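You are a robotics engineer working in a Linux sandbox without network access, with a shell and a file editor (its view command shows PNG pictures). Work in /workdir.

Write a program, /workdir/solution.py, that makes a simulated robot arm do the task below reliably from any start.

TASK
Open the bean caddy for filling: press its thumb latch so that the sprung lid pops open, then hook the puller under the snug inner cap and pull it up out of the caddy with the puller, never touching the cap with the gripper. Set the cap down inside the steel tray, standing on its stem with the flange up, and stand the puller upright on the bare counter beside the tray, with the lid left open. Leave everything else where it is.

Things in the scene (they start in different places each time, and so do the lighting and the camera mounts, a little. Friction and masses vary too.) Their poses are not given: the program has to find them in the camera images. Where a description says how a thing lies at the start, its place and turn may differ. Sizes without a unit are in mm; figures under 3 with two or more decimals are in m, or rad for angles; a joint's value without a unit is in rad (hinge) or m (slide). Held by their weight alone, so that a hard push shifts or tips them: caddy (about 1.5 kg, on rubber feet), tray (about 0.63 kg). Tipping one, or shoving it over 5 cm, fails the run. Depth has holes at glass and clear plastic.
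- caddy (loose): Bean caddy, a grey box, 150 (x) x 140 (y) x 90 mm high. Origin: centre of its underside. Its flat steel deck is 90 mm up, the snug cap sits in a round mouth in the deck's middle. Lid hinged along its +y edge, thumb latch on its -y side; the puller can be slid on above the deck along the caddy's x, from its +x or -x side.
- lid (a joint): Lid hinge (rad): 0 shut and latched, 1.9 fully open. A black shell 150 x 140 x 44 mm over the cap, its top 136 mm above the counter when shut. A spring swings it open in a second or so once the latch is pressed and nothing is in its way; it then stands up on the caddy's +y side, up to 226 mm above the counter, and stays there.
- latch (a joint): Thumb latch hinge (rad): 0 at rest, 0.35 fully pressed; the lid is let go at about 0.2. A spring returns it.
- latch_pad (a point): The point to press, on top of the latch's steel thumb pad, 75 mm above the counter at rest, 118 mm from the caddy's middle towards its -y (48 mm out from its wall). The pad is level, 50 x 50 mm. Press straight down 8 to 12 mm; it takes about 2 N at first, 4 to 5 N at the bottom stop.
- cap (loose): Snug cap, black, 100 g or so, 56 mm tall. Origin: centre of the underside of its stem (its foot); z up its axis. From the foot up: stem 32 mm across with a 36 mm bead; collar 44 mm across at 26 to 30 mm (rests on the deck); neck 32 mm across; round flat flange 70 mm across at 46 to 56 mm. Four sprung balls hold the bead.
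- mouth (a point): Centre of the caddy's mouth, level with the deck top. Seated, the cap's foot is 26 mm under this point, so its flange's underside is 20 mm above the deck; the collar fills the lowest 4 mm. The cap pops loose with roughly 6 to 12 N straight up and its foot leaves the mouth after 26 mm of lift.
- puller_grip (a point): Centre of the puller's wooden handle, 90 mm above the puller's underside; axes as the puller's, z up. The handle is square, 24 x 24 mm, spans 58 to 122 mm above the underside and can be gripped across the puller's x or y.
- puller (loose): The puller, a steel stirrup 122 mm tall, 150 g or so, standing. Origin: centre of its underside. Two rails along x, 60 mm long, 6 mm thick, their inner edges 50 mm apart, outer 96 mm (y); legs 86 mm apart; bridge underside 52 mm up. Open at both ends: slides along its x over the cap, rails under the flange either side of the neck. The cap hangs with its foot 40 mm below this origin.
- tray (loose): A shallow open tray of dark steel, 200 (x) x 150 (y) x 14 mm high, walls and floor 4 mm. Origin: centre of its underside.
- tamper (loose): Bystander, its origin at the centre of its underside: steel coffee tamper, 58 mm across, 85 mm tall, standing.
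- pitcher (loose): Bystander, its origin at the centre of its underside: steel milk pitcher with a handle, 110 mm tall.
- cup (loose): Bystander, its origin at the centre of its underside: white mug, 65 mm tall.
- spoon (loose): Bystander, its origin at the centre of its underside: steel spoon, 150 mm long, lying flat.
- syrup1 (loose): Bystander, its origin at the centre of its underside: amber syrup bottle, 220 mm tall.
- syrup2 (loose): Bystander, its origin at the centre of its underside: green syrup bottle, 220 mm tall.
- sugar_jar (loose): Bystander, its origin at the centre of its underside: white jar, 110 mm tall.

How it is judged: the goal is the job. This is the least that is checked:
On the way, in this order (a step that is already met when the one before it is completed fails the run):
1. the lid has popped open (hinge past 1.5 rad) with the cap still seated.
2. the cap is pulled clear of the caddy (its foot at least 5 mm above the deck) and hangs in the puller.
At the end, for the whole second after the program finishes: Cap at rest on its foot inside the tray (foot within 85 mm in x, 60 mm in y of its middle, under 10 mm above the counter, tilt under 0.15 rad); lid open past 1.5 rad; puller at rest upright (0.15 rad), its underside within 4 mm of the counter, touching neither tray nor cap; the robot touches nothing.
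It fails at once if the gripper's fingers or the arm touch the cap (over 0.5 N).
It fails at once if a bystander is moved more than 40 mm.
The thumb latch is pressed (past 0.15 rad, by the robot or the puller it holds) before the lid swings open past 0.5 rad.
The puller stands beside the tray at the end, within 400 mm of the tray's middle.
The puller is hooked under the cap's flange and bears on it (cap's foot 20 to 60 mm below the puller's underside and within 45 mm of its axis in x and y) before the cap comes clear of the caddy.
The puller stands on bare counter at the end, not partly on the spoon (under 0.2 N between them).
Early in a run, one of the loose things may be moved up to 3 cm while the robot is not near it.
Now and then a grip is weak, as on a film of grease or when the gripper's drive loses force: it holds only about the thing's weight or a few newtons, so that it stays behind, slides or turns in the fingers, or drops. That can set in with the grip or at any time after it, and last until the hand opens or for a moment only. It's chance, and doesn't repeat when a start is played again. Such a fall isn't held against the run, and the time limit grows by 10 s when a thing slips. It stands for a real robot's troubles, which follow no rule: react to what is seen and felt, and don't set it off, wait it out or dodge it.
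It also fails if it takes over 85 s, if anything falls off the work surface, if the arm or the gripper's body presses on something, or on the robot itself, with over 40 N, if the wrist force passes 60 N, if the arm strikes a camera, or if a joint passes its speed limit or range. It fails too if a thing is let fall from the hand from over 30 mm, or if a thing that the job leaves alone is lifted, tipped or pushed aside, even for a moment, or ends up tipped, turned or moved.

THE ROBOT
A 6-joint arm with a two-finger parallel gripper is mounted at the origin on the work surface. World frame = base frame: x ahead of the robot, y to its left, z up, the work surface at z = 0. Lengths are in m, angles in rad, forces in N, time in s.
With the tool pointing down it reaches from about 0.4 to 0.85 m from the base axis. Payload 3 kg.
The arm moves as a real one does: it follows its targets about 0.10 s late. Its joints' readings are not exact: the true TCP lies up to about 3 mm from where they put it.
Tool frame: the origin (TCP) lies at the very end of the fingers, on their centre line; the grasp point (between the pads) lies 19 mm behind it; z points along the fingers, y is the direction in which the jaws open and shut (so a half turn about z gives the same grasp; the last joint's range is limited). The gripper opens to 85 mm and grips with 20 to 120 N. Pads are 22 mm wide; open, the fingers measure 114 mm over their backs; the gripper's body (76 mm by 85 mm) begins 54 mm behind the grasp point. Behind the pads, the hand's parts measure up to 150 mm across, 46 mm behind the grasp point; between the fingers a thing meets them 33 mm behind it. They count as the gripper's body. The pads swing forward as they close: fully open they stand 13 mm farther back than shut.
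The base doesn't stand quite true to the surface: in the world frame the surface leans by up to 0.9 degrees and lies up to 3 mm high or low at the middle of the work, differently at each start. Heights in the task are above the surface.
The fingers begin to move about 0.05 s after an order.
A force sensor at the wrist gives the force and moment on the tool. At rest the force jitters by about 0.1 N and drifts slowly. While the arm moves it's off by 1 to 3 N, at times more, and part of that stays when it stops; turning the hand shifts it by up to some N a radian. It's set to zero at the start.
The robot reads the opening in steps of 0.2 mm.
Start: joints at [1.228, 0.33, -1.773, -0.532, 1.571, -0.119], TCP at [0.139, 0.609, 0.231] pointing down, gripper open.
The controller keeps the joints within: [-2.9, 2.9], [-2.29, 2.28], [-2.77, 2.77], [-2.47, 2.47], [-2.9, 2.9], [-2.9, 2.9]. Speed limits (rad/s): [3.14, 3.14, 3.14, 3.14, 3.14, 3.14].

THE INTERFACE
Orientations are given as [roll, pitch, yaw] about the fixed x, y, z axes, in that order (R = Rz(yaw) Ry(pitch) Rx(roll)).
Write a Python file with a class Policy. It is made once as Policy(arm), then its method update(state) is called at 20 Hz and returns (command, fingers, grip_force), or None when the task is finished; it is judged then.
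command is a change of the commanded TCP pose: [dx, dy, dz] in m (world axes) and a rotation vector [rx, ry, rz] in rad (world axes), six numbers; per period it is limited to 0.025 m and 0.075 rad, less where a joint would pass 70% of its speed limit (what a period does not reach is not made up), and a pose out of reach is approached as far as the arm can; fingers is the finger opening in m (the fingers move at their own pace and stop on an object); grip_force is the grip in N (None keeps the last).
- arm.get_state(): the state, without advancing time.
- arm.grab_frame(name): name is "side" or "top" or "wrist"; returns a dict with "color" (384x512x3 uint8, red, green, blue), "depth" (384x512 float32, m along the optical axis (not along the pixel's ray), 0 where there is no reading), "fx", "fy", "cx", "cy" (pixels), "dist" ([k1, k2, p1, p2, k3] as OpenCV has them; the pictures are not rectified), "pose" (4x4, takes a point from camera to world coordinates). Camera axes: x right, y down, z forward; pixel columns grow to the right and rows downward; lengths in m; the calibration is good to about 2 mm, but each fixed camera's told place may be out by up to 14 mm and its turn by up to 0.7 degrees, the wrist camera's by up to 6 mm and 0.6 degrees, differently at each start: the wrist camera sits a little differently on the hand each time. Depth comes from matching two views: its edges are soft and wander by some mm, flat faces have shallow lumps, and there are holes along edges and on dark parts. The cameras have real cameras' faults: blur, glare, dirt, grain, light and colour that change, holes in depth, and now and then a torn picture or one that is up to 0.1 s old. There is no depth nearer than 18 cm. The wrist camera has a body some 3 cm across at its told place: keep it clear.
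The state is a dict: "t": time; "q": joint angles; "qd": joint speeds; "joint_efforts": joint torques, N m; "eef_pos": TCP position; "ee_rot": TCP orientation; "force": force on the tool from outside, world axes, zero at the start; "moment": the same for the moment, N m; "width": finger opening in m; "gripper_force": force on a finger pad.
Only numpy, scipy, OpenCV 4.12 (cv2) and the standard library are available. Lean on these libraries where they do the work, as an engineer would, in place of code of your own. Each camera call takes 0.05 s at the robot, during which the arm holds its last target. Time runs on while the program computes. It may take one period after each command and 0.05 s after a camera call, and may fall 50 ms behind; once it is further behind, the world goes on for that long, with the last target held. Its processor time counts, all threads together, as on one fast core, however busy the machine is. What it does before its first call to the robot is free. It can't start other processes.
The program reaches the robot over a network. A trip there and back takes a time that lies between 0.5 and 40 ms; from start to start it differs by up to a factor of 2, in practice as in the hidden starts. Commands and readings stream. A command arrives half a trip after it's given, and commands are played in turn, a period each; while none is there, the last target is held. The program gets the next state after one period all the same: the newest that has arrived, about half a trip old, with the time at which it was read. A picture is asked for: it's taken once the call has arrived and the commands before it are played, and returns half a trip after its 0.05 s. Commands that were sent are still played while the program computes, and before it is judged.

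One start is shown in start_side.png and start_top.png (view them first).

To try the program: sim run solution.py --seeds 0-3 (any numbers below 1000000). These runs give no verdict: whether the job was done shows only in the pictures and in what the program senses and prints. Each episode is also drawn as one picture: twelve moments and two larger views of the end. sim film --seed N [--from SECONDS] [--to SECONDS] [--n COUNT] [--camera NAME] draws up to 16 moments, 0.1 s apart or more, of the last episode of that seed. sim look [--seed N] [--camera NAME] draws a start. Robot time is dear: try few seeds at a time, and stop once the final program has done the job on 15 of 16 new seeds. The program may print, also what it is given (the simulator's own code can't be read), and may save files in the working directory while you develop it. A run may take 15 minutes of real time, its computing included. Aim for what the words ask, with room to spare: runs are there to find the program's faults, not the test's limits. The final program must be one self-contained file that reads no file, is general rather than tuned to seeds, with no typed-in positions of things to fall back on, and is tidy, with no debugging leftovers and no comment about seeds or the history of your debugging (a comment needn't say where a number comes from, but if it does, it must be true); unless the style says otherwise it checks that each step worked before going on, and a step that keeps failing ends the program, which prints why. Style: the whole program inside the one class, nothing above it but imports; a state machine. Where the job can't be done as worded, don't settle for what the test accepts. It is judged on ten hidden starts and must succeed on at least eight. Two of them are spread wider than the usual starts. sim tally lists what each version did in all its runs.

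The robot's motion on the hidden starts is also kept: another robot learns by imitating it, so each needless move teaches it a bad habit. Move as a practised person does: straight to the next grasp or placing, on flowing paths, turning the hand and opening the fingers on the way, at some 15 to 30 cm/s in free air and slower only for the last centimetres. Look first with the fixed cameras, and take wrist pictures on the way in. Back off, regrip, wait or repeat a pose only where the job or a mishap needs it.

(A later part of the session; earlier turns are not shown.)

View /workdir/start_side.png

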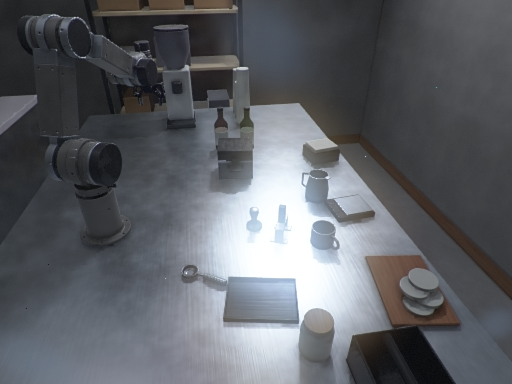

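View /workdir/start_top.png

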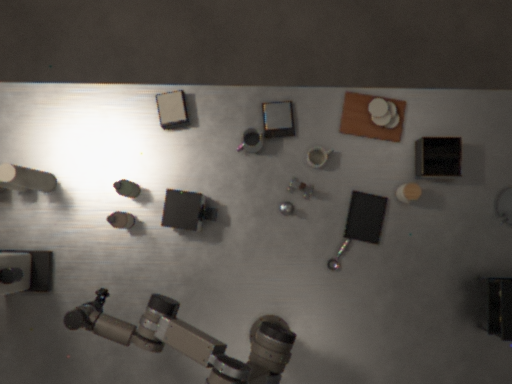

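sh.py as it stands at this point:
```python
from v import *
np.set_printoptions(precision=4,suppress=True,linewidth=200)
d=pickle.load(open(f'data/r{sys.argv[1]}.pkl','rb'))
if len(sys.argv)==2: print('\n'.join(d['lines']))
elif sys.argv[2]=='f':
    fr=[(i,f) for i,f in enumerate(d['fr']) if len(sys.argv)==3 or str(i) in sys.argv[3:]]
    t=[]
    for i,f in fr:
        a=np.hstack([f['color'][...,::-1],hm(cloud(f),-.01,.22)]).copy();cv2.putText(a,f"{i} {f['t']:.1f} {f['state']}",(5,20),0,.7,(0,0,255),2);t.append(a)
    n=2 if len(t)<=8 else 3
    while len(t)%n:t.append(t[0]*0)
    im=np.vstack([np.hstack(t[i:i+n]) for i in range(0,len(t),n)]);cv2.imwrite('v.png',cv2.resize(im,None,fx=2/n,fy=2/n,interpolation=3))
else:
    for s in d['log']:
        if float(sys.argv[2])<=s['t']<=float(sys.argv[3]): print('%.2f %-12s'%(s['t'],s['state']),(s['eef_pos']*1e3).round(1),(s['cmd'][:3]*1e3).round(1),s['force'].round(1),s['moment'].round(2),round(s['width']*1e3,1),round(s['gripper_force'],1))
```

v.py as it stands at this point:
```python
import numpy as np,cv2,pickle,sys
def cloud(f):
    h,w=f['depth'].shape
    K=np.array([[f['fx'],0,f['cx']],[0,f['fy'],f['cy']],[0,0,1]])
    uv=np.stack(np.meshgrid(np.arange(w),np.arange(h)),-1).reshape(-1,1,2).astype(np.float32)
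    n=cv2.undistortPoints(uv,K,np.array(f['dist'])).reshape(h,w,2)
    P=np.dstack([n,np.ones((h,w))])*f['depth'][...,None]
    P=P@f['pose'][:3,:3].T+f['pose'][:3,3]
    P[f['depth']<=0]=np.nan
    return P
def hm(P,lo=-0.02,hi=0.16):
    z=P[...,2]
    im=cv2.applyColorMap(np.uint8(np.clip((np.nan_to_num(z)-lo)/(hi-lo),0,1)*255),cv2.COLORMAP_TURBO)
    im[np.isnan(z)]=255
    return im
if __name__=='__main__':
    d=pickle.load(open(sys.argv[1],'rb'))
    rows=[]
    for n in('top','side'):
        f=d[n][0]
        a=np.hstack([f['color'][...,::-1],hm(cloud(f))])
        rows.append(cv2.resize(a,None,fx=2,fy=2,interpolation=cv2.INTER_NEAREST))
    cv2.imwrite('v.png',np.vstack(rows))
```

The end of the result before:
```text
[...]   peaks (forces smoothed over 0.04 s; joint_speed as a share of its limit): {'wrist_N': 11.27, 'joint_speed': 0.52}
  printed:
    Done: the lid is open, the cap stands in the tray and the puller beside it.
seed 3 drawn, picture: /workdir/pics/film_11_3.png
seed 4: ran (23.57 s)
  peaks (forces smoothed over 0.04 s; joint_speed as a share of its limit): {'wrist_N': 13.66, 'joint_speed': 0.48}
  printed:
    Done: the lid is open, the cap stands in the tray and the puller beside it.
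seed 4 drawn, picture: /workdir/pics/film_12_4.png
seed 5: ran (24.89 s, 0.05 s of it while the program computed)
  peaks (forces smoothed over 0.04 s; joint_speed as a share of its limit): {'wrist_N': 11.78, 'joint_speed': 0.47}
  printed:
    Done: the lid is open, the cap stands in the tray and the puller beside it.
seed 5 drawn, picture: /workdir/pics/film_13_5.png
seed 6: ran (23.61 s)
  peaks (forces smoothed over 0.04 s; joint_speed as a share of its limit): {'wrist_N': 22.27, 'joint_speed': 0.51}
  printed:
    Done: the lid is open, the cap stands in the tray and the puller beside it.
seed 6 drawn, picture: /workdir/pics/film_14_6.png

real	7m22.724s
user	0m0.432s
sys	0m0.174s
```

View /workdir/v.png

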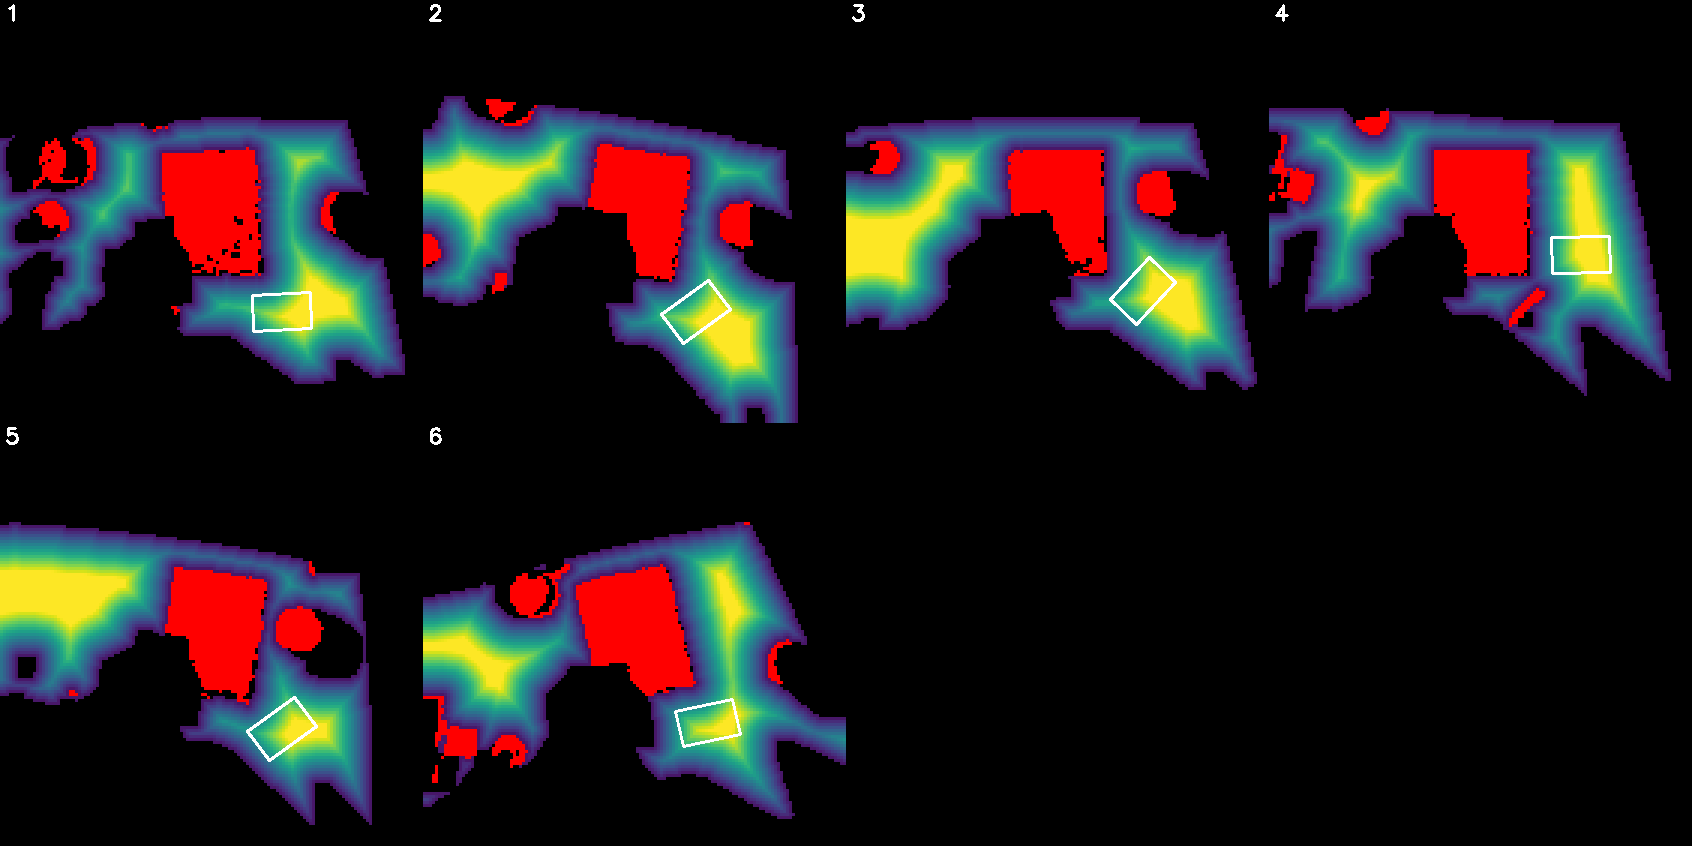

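```bash
cd /workdir; for s in 1 2 3 4 5 6; do echo == $s; python3 sh.py $s | sed 's/\[ */[/;s/  */ /g' ; done > log.txt; head -c 29000 log.txt
```

```bash
cd /workdir; cat > fs.py <<'E'
from v import *
np.set_printoptions(precision=1,suppress=True,linewidth=200)
for s in sys.argv[1:]:
    d=pickle.load(open(f'data/r{s}.pkl','rb'));L=d['log'];out=[]
    import itertools
    for k,g in itertools.groupby(range(len(L)),lambda i:L[i]['state']):
        g=list(g);F=np.array([L[i]['force'] for i in g+[min(g[-1]+j,len(L)-1) for j in(1,2,3)]]);F=F-F[0]
        if k in('press_latch','grip_puller','hook_cap','pull_cap','set_cap','unhook','park_puller','regrip'):
            out.append('%s %.1f/%.1f/%.1f'%(k[:9],np.linalg.norm(F[:,:2],axis=1).max(),F[:,2].min(),F[:,2].max()))
        if k=='press_latch':
            z=np.array([L[i]['eef_pos'][2] for i in range(g[0],g[-1]+8)]);fz=np.array([L[i]['force'][2] for i in range(g[0],g[-1]+8)]);fz-=fz[4]
            c=np.argmax((fz>1.3)&(np.arange(len(fz))>4));out.append('touch %.1f depth %.1f'%(z[c]*1e3,(z[c]-z.min())*1e3))
    print(s,' | '.join(out))
E
python3 fs.py 1 2 3 4 5 6
```

```text
== 1
 0.00 #1 spot_caddy [0.628 0.242 0.0035 0.3363] 0.696
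 0.00 #1 spot_puller [0.526 -0.076 0.0021 0.2829] 0.761
 0.00 #1 spot_tray [0.595 -0.26 -0.0006 0. ] 0.989
 0.00 survey
 0.19 reach_latch
 2.79 #2 plane [-0.0138 0.0108 -0.0005 0.6539 0.1114 0.4002] 0.000
 2.79 #2 see_caddy [0.6405 0.227 0.0009 0.3278] 0.503
 3.48 #3 plane [-0.0116 0.0106 -0.0013 0.7023 0.0354 0.3372] 0.000
 3.48 #3 see_caddy [0.643 0.2245 0.0014 0.3393] 0.382
 4.16 press_latch
 5.46 check_lid
 6.26 #4 plane [-0.0115 0.0108 -0.0015 0.7088 0.0275 0.3031] 0.000
 6.26 #4 see_deck None 0.124
 6.26 reach_puller
 7.49 #5 plane [-0.0143 0.0083 0.0004 0.6433 -0.0425 0.3483] 0.000
 7.49 #5 see_puller [0.526 -0.112 0.0015 0.3428] 0.686
 7.97 #6 plane [-0.0141 0.0062 0.001 0.6055 -0.0719 0.3289] 0.000
 7.97 #6 see_puller [0.523 -0.113 0.0019 0.344 ] 0.712
 8.66 grip_puller
 9.01 lift_puller
 9.56 #7 plane [-0.0141 0.0064 0.0011 0.5982 -0.0868 0.2789] 0.000
 9.56 #7 see_held [-0.0024 0.0051 -0.0813] 0.361
 9.84 reach_cap
 11.04 #8 plane [-0.0171 0.0071 0.0002 0.6416 0.1617 0.3684] 0.000
 11.04 #8 see_held [-0.0015 0.0048 -0.0813] 0.361
 11.04 #8 see_flange [0.638 0.2175 0.1206 0.3393] 0.654
 11.47 #9 plane [-0.0179 0.0074 0. 0.649 0.215 0.3568] 0.000
 11.47 #9 see_held [-0.0015 0.0048 -0.0813] 0.361
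 11.47 #9 see_flange [0.638 0.2185 0.1201 0.3393] 0.829
 11.86 hook_cap
 13.06 pull_cap
 13.71 #10 plane [-0.0178 0.0069 -0.0011 0.7185 0.2395 0.3427] 0.000
 13.71 #10 see_held [-0.0015 0.0048 -0.0813] 0.244
 14.09 #11 plane [-0.0181 0.007 -0.0011 0.7183 0.2395 0.3629] 0.000
 14.09 #11 see_held [-0.0018 0.0038 -0.0814] 0.243
 14.09 #11 see_flange [0.6381 0.2167 0.1552 0.3391] 0.429
 14.09 #11 hang [-0.0003 -0.0009 0.0162] 0.000
 14.09 carry_cap
 15.72 #12 plane [-0.0138 0.0075 0. 0.6879 -0.1312 0.4041] 0.000
 15.72 #12 see_tray [0.61 -0.281 -0. 0.04 ] 0.626
 15.72 set_cap
 16.51 #13 plane [-0.0125 0.0068 0. 0.6944 -0.2833 0.3826] 0.000
 16.63 #13 spot [0.445 -0.396 0.0024 0.04 ] 0.211
 17.08 #14 plane [-0.0125 0.0068 -0.0002 0.6945 -0.2833 0.2926] 0.000
 17.08 #14 see_held [-0.0018 0.0041 -0.0813] 0.232
 17.08 #14 see_flange [0.6118 -0.2835 0.0846 0.0404] 0.386
 17.08 #14 hang [-0.0001 -0.003 0.0161] 0.000
 17.76 unhook
 19.36 #15 plane [-0.012 0.0065 0.0009 0.6148 -0.2864 0.2785] 0.000
 19.36 #15 see_held [-0.0018 0.0041 -0.0812] 0.357
 19.36 #15 see_flange [0.609 -0.282 0.0608 0.04 ] 0.712
 19.36 park_puller
 20.83 #16 plane [-0.0109 0.0052 0.0022 0.528 -0.3994 0.2574] 0.000
 20.83 #16 see_held [-0.0018 0.0041 -0.0814] 0.368
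 21.66 let_go
 22.61 #17 plane [-0.0107 0.0053 0.0025 0.5241 -0.3949 0.3163] 0.000
 22.61 #17 see_puller [0.446 -0.396 0.0033 0.0363] 0.683
 22.61 done
== 2
 0.00 #1 spot_caddy [0.606 0.154 0.0133 -0.0062] 0.725
 0.00 #1 spot_puller [0.574 -0.132 0.0091 -0.2432] 0.722
 0.00 #1 spot_tray [0.545 -0.445 0.0046 -0.1963] 1.214
 0.00 survey
 0.20 reach_latch
 2.85 #2 plane [-0.0023 0.0172 -0.0028 0.576 0.0135 0.4091] 0.000
 2.85 #2 see_caddy [0.591 0.159 -0.0003 -0.0208] 0.486
 3.59 #3 plane [-0.0016 0.0189 -0.0034 0.5904 -0.0498 0.3358] 0.000
 3.59 #3 see_caddy [0.5835 0.159 0.0006 0.0389] 0.390
 4.28 press_latch
 5.47 check_lid
 6.28 #4 plane [-0.0016 0.0188 -0.0033 0.5876 -0.0492 0.3035] 0.000
 6.28 #4 see_deck None 0.154
 6.28 reach_puller
 7.26 #5 plane [0.0007 0.0141 -0.0036 0.642 -0.1245 0.348 ] 0.000
 7.26 #5 see_puller [0.556 -0.131 -0.0037 -0.3518] 0.740
 7.74 #6 plane [0.0026 0.0124 -0.0035 0.6431 -0.1522 0.3285] 0.000
 7.74 #6 see_puller [0.555 -0.133 -0.0035 -0.3507] 0.742
 8.43 grip_puller
 8.78 lift_puller
 9.33 #7 plane [0.0027 0.0125 -0.0035 0.6285 -0.1611 0.2729] 0.000
 9.33 #7 see_held [-0.0009 -0.0003 -0.0813] 0.381
 9.62 reach_cap
 10.77 #8 plane [0.0012 0.0127 -0.0011 0.598 0.0961 0.3647] 0.000
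 10.77 #8 see_held [0. -0.001 -0.081] 0.375
 10.77 #8 see_flange [0.5895 0.148 0.12 0.0389] 0.869
 11.20 #9 plane [0.0011 0.0126 -0.0005 0.5914 0.1511 0.3566] 0.000
 11.20 #9 see_held [-0. -0.001 -0.081] 0.376
 11.20 #9 see_flange [0.5895 0.148 0.1199 0.0389] 0.866
 11.58 hook_cap
 12.78 pull_cap
 13.43 #10 plane [0.001 0.0126 -0.0005 0.6708 0.1501 0.3422] 0.000
 13.43 #10 see_held [-0.001 -0.001 -0.0811] 0.249
 13.82 #11 plane [0.0008 0.0128 -0.0004 0.6709 0.1502 0.3635] 0.000
 13.82 #11 see_held [-0. -0.001 -0.0812] 0.245
 13.82 #11 see_flange [0.5908 0.1463 0.1564 0.0389] 0.450
 13.82 #11 hang [0.0009 -0.002 0.0165] 0.000
 13.82 carry_cap
 15.86 #12 plane [0.0053 0.0108 -0.0054 0.6334 -0.3327 0.4019] 0.000
 15.86 #12 see_tray [0.536 -0.418 -0.0068 -0.1591] 0.595
 15.86 set_cap
 16.59 #13 plane [0.0059 0.0101 -0.0064 0.6166 -0.4329 0.3826] 0.000
 16.73 #13 spot [0.371 -0.518 -0.0087 0.6263] 0.224
 17.23 #14 plane [0.0059 0.0102 -0.0062 0.6166 -0.4329 0.2844] 0.000
 17.23 #14 see_held [0.0002 -0.001 -0.0812] 0.252
 17.23 #14 see_flange [0.5372 -0.4229 0.077 -0.1592] 0.426
 17.23 #14 hang [0.0006 -0.0039 0.0163] 0.000
 17.91 unhook
 19.46 #15 plane [0.0063 0.0097 -0.0061 0.5385 -0.4191 0.2714] 0.000
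 19.46 #15 see_held [0.0002 -0.001 -0.0811] 0.374
 19.46 #15 see_flange [0.535 -0.422 0.0538 -0.1591] 0.779
 19.46 park_puller
 21.00 #16 plane [0.0109 0.0082 -0.0067 0.4378 -0.4731 0.2483] 0.000
 21.00 #16 see_held [-0.0006 -0.0008 -0.0812] 0.381
 21.83 let_go
 22.78 #17 plane [0.0112 0.0083 -0.0067 0.4364 -0.4706 0.3059] 0.000
 22.78 #17 see_puller [0.371 -0.52 -0.0079 0.6286] 0.741
 22.78 done
== 3
 0.00 #1 spot_caddy [0.622 0.244 0.0051 0.0669] 0.748
 0.00 #1 spot_puller [0.514 -0.108 0.0051 -0.3186] 0.776
 0.00 #1 spot_tray [0.55 -0.375 0.0068 0. ] 1.158
 0.00 survey
 0.19 reach_latch
 2.69 #2 plane [0.0164 0.0174 0.0005 0.6003 0.1011 0.4031] 0.000
 2.69 #2 see_caddy [0.6245 0.2665 0.0037 0.0675] 0.442
 3.37 #3 plane [0.0189 0.0163 0.0006 0.636 0.0487 0.34 ] 0.000
 3.37 #3 see_caddy [0.607 0.2615 0.0035 0.1861] 0.317
 4.04 press_latch
 5.34 check_lid
 6.14 #4 plane [0.0181 0.017 0.0007 0.6415 0.0564 0.3065] 0.000
 6.14 #4 see_deck None 0.133
 6.14 reach_puller
 7.22 #5 plane [0.0157 0.0175 0.0002 0.6118 -0.0872 0.3508] 0.000
 7.22 #5 see_puller [0.496 -0.091 -0.0016 -0.3386] 0.743
 7.69 #6 plane [0.015 0.0166 -0.0001 0.5826 -0.1222 0.3281] 0.000
 7.69 #6 see_puller [0.495 -0.09 -0.0008 -0.3265] 0.721
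 8.37 grip_puller
 8.72 lift_puller
 9.27 #7 plane [0.0148 0.0169 -0.0003 0.5688 -0.1177 0.2766] 0.000
 9.27 #7 see_held [-0.0013 0.0006 -0.0817] 0.368
 9.54 reach_cap
 10.89 #8 plane [0.0088 0.0154 0.0016 0.6064 0.2144 0.3718] 0.000
 10.89 #8 see_held [0.0001 0.001 -0.0815] 0.367
 10.89 #8 see_flange [0.623 0.2595 0.1227 0.1861] 0.594
 11.37 #9 plane [0.0083 0.0153 0.002 0.6192 0.2592 0.3538] 0.000
 11.37 #9 see_held [0.0002 0.001 -0.0815] 0.371
 11.37 #9 see_flange [0.623 0.2585 0.1222 0.1861] 0.775
 11.74 hook_cap
 12.94 pull_cap
 13.59 #10 plane [0.0083 0.0153 0.0032 0.7032 0.2706 0.3448] 0.000
 13.59 #10 see_held [0. 0. -0.0815] 0.236
 13.97 #11 plane [0.0086 0.0152 0.0031 0.7031 0.2706 0.3651] 0.000
 13.97 #11 see_held [0. 0. -0.0814] 0.237
 13.97 #11 see_flange [0.624 0.2567 0.1573 0.1862] 0.451
 13.97 #11 hang [0.0008 -0.0012 0.0159] 0.000
 13.97 carry_cap
 16.21 #12 plane [0.0147 0.0144 0.0005 0.6435 -0.2518 0.4021] 0.000
 16.21 #12 see_tray [0.556 -0.351 -0.0022 0.0287] 0.510
 16.21 set_cap
 16.94 #13 plane [0.0154 0.0139 -0. 0.6379 -0.3516 0.3875] 0.000
 17.07 #13 spot [0.426 -0.491 -0.0052 0.8141] 0.240
 17.57 #14 plane [0.0155 0.0139 -0.0001 0.6379 -0.3517 0.2891] 0.000
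 17.57 #14 see_held [0. 0.001 -0.0816] 0.242
 17.57 #14 see_flange [0.558 -0.3548 0.081 0.0288] 0.428
 17.57 #14 hang [0.0009 -0.004 0.016 ] 0.000
 18.26 unhook
 19.81 #15 plane [0.0155 0.0135 -0.0012 0.5586 -0.3532 0.2765] 0.000
 19.81 #15 see_held [0. 0.001 -0.0816] 0.373
 19.81 #15 see_flange [0.556 -0.353 0.0587 0.0287] 0.736
 19.81 park_puller
 21.34 #16 plane [0.0148 0.0079 -0.0025 0.4845 -0.4357 0.2525] 0.000
 21.34 #16 see_held [-0.0007 0.0007 -0.0819] 0.374
 22.12 let_go
 23.07 #17 plane [0.015 0.008 -0.0025 0.482 -0.4319 0.3098] 0.000
 23.07 #17 see_puller [0.425 -0.492 -0.0039 0.8101] 0.729
 23.07 done
== 4
 0.00 #1 spot_caddy [0.598 0.218 -0.0072 -0.2892] 0.647
 0.00 #1 spot_puller [0.426 0.036 -0.0045 0.3393] 0.701
 0.00 #1 spot_tray [0.515 -0.195 -0.0051 0. ] 0.938
 0.00 survey
 0.20 reach_latch
 2.60 #2 plane [-0.0079 0.0089 -0.0035 0.5143 0.0797 0.3916] 0.000
 2.60 #2 see_caddy [0.6105 0.2255 -0.003 -0.2835] 0.443
 3.23 #3 plane [-0.0053 0.0081 -0.0036 0.5462 0.025 0.3347] 0.000
 3.23 #3 see_caddy [0.6005 0.2255 -0.0022 -0.1921] 0.360
 3.92 press_latch
 4.97 check_lid
 5.72 #4 plane [-0.0056 0.0088 -0.0036 0.5568 0.0217 0.3019] 0.000
 5.72 #4 see_deck None 0.047
 5.95 #5 plane [-0.0056 0.0087 -0.0037 0.5575 0.0217 0.3277] 0.000
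 5.95 #5 see_deck None 0.373
 5.95 reach_puller
 7.48 #6 plane [-0.0122 0.0072 -0.0029 0.542 0.0377 0.3445] 0.000
 7.48 #6 see_puller [0.432 0.049 -0.0015 0.2444] 0.568
 7.87 #7 plane [-0.0126 0.0053 -0.0024 0.5159 0.0586 0.3313] 0.000
 7.87 #7 see_puller [0.431 0.05 -0.0014 0.2527] 0.686
 8.55 grip_puller
 8.90 lift_puller
 9.45 #8 plane [-0.0127 0.0055 -0.0022 0.5078 0.0682 0.2763] 0.000
 9.45 #8 see_held [-0.0029 0.0008 -0.0814] 0.370
 9.73 reach_cap
 10.63 #9 plane [-0.0142 0.007 -0.004 0.587 0.191 0.3607] 0.000
 10.63 #9 see_held [-0.0021 0.0008 -0.0812] 0.361
 10.63 #9 see_flange [0.6065 0.2195 0.1165 -0.1921] 0.591
 11.07 #10 plane [-0.0144 0.0073 -0.0043 0.6076 0.2189 0.348 ] 0.000
 11.07 #10 see_held [-0.0022 0.0006 -0.0813] 0.356
 11.07 #10 see_flange [0.6075 0.2185 0.1163 -0.1921] 0.783
 11.45 hook_cap
 12.70 pull_cap
 13.35 #11 plane [-0.0141 0.0075 -0.0051 0.689 0.2 0.339 ] 0.000
 13.35 #11 see_held [-0.0022 0.0006 -0.0813] 0.253
 13.73 #12 plane [-0.0141 0.0073 -0.0051 0.6888 0.2 0.359 ] 0.000
 13.73 #12 see_held [-0.0022 0.0006 -0.0812] 0.254
 13.73 #12 see_flange [0.6056 0.2156 0.1514 -0.1923] 0.356
 13.73 #12 hang [-0.0014 -0.0033 0.016 ] 0.000
 13.73 carry_cap
 15.17 #13 plane [-0.0107 0.0063 -0.0035 0.6284 -0.0723 0.3996] 0.000
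 15.17 #13 see_tray [0.527 -0.195 -0.0032 0.0052] 0.683
 15.17 set_cap
 15.95 #14 plane [-0.0095 0.0052 -0.0028 0.6109 -0.1976 0.386 ] 0.000
 16.08 #14 spot [0.457 -0.36 -0.0022 0.0052] 0.254
 16.53 #15 plane [-0.0096 0.0053 -0.0025 0.6114 -0.1979 0.2902] 0.000
 16.53 #15 see_held [-0.002 0. -0.0812] 0.258
 16.53 #15 see_flange [0.527 -0.2014 0.0821 0.005 ] 0.373
 16.53 #15 hang [-0.002 -0.005 0.0159] 0.000
 17.17 unhook
 18.72 #16 plane [-0.0091 0.005 -0.0016 0.5311 -0.1962 0.2753] 0.000
 18.72 #16 see_held [-0.002 0. -0.0812] 0.359
 18.72 #16 see_flange [0.525 -0.198 0.0585 0.0052] 0.769
 18.72 park_puller
 20.29 #17 plane [-0.0141 0.0129 -0.0008 0.5415 -0.3638 0.2514] 0.000
 20.29 #17 see_held [-0.002 0. -0.0816] 0.359
 21.23 let_go
 22.18 #18 plane [-0.0077 0.0041 -0.0014 0.5373 -0.3596 0.3136] 0.000
 22.18 #18 see_puller [0.458 -0.36 -0.0008 0.0043] 0.740
 22.18 done
== 5
 0.00 #1 spot_caddy [0.676 0.142 -0.0005 0.1331] 0.684
 0.00 #1 spot_puller [0.522 -0.04 -0.0026 0.7244] 0.748
 0.00 #1 spot_tray [0.555 -0.435 -0.0079 -0.1963] 1.146
 0.00 survey
 0.24 reach_latch
 3.14 #2 plane [-0.0017 0.0205 -0.0034 0.6566 0.0203 0.3964] 0.000
 3.14 #2 see_caddy [0.6785 0.1495 -0.0008 0.1217] 0.455
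 3.83 #3 plane [-0.0008 0.0208 -0.0048 0.7018 -0.0598 0.3343] 0.000
 3.83 #3 see_caddy [0.6785 0.147 -0.0005 0.1557] 0.363
 4.51 press_latch
 5.66 check_lid
 6.46 #4 plane [-0.0007 0.0212 -0.0049 0.7069 -0.0581 0.3026] 0.000
 6.46 #4 see_deck None 0.046
 6.69 #5 plane [-0.0007 0.0209 -0.0048 0.7077 -0.0581 0.3283] 0.000
 6.69 #5 see_deck None 0.394
 6.69 reach_puller
 8.28 #6 plane [0.0006 0.0185 -0.0031 0.6414 -0.0032 0.3458] 0.000
 8.28 #6 see_puller [0.551 -0.051 -0.004 0.7119] 0.603
 8.76 #7 plane [0.0015 0.018 -0.0027 0.6045 0.0097 0.3254] 0.000
 8.76 #7 see_puller [0.549 -0.049 -0.0038 0.7185] 0.733
 9.44 grip_puller
 9.79 lift_puller
 10.34 #8 plane [0.0018 0.0182 -0.003 0.6095 0.0041 0.2733] 0.000
 10.34 #8 see_held [-0.0014 -0.0001 -0.0817] 0.370
 10.62 reach_cap
 11.47 #9 plane [-0.0006 0.0187 -0.0017 0.6698 0.1116 0.3639] 0.000
 11.47 #9 see_held [-0.0003 -0.001 -0.0819] 0.366
 11.47 #9 see_flange [0.6825 0.144 0.1189 0.1557] 0.597
 11.86 #10 plane [-0.0014 0.0192 -0.0014 0.6837 0.1399 0.3527] 0.000
 11.86 #10 see_held [-0.0011 -0.0008 -0.082 ] 0.371
 11.86 #10 see_flange [0.6825 0.144 0.1186 0.1557] 0.845
 12.24 hook_cap
 13.44 pull_cap
 14.09 #11 plane [-0.0014 0.0189 -0.0015 0.7642 0.1556 0.3417] 0.000
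 14.09 #11 see_held [-0.0011 -0.0008 -0.0819] 0.245
 14.47 #12 plane [-0.0019 0.019 -0.0014 0.7639 0.1556 0.3618] 0.000
 14.47 #12 see_held [-0.0011 -0.0008 -0.0819] 0.236
 14.47 #12 see_flange [0.6835 0.1432 0.154 0.1557] 0.416
 14.47 #12 hang [0.0008 -0.0011 0.0165] 0.000
 14.47 carry_cap
 16.50 #13 plane [0.0027 0.0173 -0.0071 0.6632 -0.3209 0.3988] 0.000
 16.50 #13 see_tray [0.567 -0.432 -0.0093 -0.1499] 0.608
 16.50 set_cap
 17.27 #14 plane [0.0037 0.0165 -0.0087 0.6492 -0.4456 0.3736] 0.000
 17.41 #14 spot [0.412 -0.547 -0.0113 0.6355] 0.242
 17.86 #15 plane [0.0035 0.0164 -0.009 0.6492 -0.4456 0.2833] 0.000
 17.86 #15 see_held [-0.0008 -0.0011 -0.0819] 0.238
 17.86 #15 see_flange [0.5697 -0.4344 0.0752 -0.1495] 0.387
 17.86 #15 hang [0.0013 -0.0018 0.0165] 0.000
 18.53 unhook
 20.08 #16 plane [0.0038 0.0161 -0.0087 0.5707 -0.4332 0.2699] 0.000
 20.08 #16 see_held [-0.0008 -0.0011 -0.0818] 0.361
 20.08 #16 see_flange [0.567 -0.433 0.0511 -0.1499] 0.744
 20.08 park_puller
 21.67 #17 plane [0.0057 0.014 -0.0095 0.4792 -0.5008 0.2467] 0.000
 21.67 #17 see_held [-0.0012 -0.0016 -0.082 ] 0.378
 22.54 let_go
 23.49 #18 plane [0.0059 0.0142 -0.0093 0.4778 -0.4985 0.3029] 0.000
 23.49 #18 see_puller [0.412 -0.548 -0.0104 0.632 ] 0.676
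 23.49 done
== 6
 0.00 #1 spot_caddy [0.478 0.154 0.0083 -0.1051] 0.710
 0.00 #1 spot_puller [0.566 -0.084 0.0091 -0.117 ] 0.778
 0.00 #1 spot_tray [0.645 -0.245 0.0094 0.1963] 1.152
 0.00 survey
 0.20 reach_latch
 2.60 #2 plane [-0.0089 0.015 0.0079 0.4424 0.0214 0.405 ] 0.000
 2.60 #2 see_caddy [0.473 0.179 0.01 -0.063] 0.447
 3.28 #3 plane [-0.0063 0.0137 0.0074 0.4575 -0.0382 0.3446] 0.000
 3.28 #3 see_caddy [0.468 0.1765 0.0103 0.0067] 0.366
 3.97 press_latch
 5.37 check_lid
 6.22 #4 plane [-0.0069 0.0141 0.0073 0.4656 -0.031 0.316 ] 0.000
 6.22 #4 see_deck None 0.133
 6.22 reach_puller
 7.35 #5 plane [-0.0112 0.0142 0.006 0.6077 -0.0826 0.3551] 0.000
 7.35 #5 see_puller [0.553 -0.079 0.0067 -0.1899] 0.718
 7.78 #6 plane [-0.0073 0.0087 0.0065 0.6389 -0.0901 0.3341] 0.000
 7.78 #6 see_puller [0.553 -0.079 0.0072 -0.1877] 0.694
 8.47 grip_puller
 8.82 lift_puller
 9.38 #7 plane [-0.0118 0.013 0.0059 0.6301 -0.0953 0.2831] 0.000
 9.38 #7 see_held [-0.0029 -0.0006 -0.081 ] 0.355
 9.66 reach_cap
 10.86 #8 plane [-0.0156 0.0129 0.0079 0.5042 0.1248 0.3761] 0.000
 10.86 #8 see_held [-0.002 -0.0011 -0.0808] 0.354
 10.86 #8 see_flange [0.478 0.1685 0.1289 0.0067] 0.763
 11.29 #9 plane [-0.0165 0.0126 0.0082 0.4789 0.1694 0.3641] 0.000
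 11.29 #9 see_held [-0.002 -0.001 -0.0809] 0.347
 11.29 #9 see_flange [0.478 0.1685 0.1283 0.0067] 0.861
 11.68 hook_cap
 12.93 pull_cap
 13.57 #10 plane [-0.0163 0.0128 0.0073 0.5614 0.168 0.3507] 0.000
 13.57 #10 see_held [-0.002 -0.001 -0.0806] 0.241
 13.96 #11 plane [-0.0164 0.0129 0.0073 0.5612 0.168 0.3707] 0.000
 13.96 #11 see_held [-0.002 -0.001 -0.0805] 0.238
 13.96 #11 see_flange [0.4781 0.1666 0.1635 0.0065] 0.428
 13.96 #11 hang [-0. -0.002 0.0158] 0.000
 13.96 carry_cap
 15.49 #12 plane [-0.0128 0.0113 0.0056 0.6804 -0.1196 0.4107] 0.000
 15.49 #12 see_tray [0.648 -0.233 0.0047 0.222 ] 0.589
 15.49 set_cap
 16.27 #13 plane [-0.0125 0.0105 0.0047 0.7302 -0.2162 0.3872] 0.000
 16.41 #13 spot [0.503 -0.353 0.0062 0.222 ] 0.192
 16.86 #14 plane [-0.0123 0.0106 0.0045 0.7304 -0.2163 0.2967] 0.000
 16.86 #14 see_held [-0.0014 -0.0017 -0.0808] 0.239
 16.86 #14 see_flange [0.6513 -0.2381 0.0889 0.2218] 0.415
 16.86 #14 hang [0.0001 -0.0041 0.0157] 0.000
 17.54 unhook
 19.14 #15 plane [-0.0118 0.0103 0.0055 0.652 -0.2318 0.2822] 0.000
 19.14 #15 see_held [-0.0014 -0.0017 -0.0871] 0.360
 19.14 #15 see_flange [0.645 -0.231 0.0654 0.222 ] 0.772
 19.14 park_puller
 20.48 #16 plane [-0.011 0.0092 0.006 0.5833 -0.3356 0.2678] 0.000
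 20.48 #16 see_held [-0.0014 -0.0017 -0.0872] 0.358
 21.31 let_go
 22.21 #17 plane [-0.0108 0.0096 0.0061 0.5822 -0.3346 0.3195] 0.000
 22.21 #17 see_puller [0.504 -0.353 0.0068 0.2224] 0.695
 22.21 done
```

```text
1 press_lat 5.6/-0.7/10.4 | touch 72.0 depth 8.7 | grip_pull 1.1/0.0/16.3 | hook_cap 1.7/-2.4/0.6 | pull_cap 1.7/-13.7/1.7 | set_cap 3.5/-1.5/3.2 | unhook 1.9/-1.5/1.7 | park_pull 2.8/-0.5/11.3
2 press_lat 4.9/-0.6/10.6 | touch 73.8 depth 8.7 | grip_pull 3.2/0.0/15.7 | hook_cap 1.6/-0.6/2.3 | pull_cap 1.5/-12.7/1.2 | set_cap 4.3/-3.2/1.7 | unhook 1.1/-1.9/1.5 | park_pull 1.7/-0.4/11.3
3 press_lat 3.8/-0.4/6.1 | touch 74.3 depth 9.1 | grip_pull 1.2/-0.9/15.4 | hook_cap 1.7/-2.0/0.6 | pull_cap 1.6/-13.5/1.2 | set_cap 3.2/-2.1/2.2 | unhook 1.2/-1.3/2.0 | park_pull 3.2/-1.7/7.2
4 press_lat 4.1/0.0/7.1 | touch 77.0 depth 9.0 | grip_pull 3.3/-0.3/12.2 | hook_cap 1.8/-1.9/0.9 | pull_cap 1.3/-14.5/0.3 | set_cap 4.9/-1.3/2.9 | unhook 1.7/-1.7/1.2 | park_pull 2.9/-0.6/10.9
5 press_lat 2.8/-0.4/4.8 | touch 73.9 depth 9.3 | grip_pull 0.8/-0.4/19.6 | hook_cap 1.6/-1.9/0.2 | pull_cap 1.2/-11.4/1.1 | set_cap 3.9/-2.0/2.3 | unhook 1.1/-1.0/1.7 | park_pull 3.0/-1.8/13.0
6 press_lat 2.9/-0.1/7.3 | touch 78.1 depth 9.2 | grip_pull 2.7/-0.1/9.0 | hook_cap 1.6/-1.4/0.6 | pull_cap 1.5/-13.1/0.7 | set_cap 4.7/-2.0/5.0 | unhook 6.1/-4.9/22.5 | park_pull 2.4/-0.5/9.5
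```

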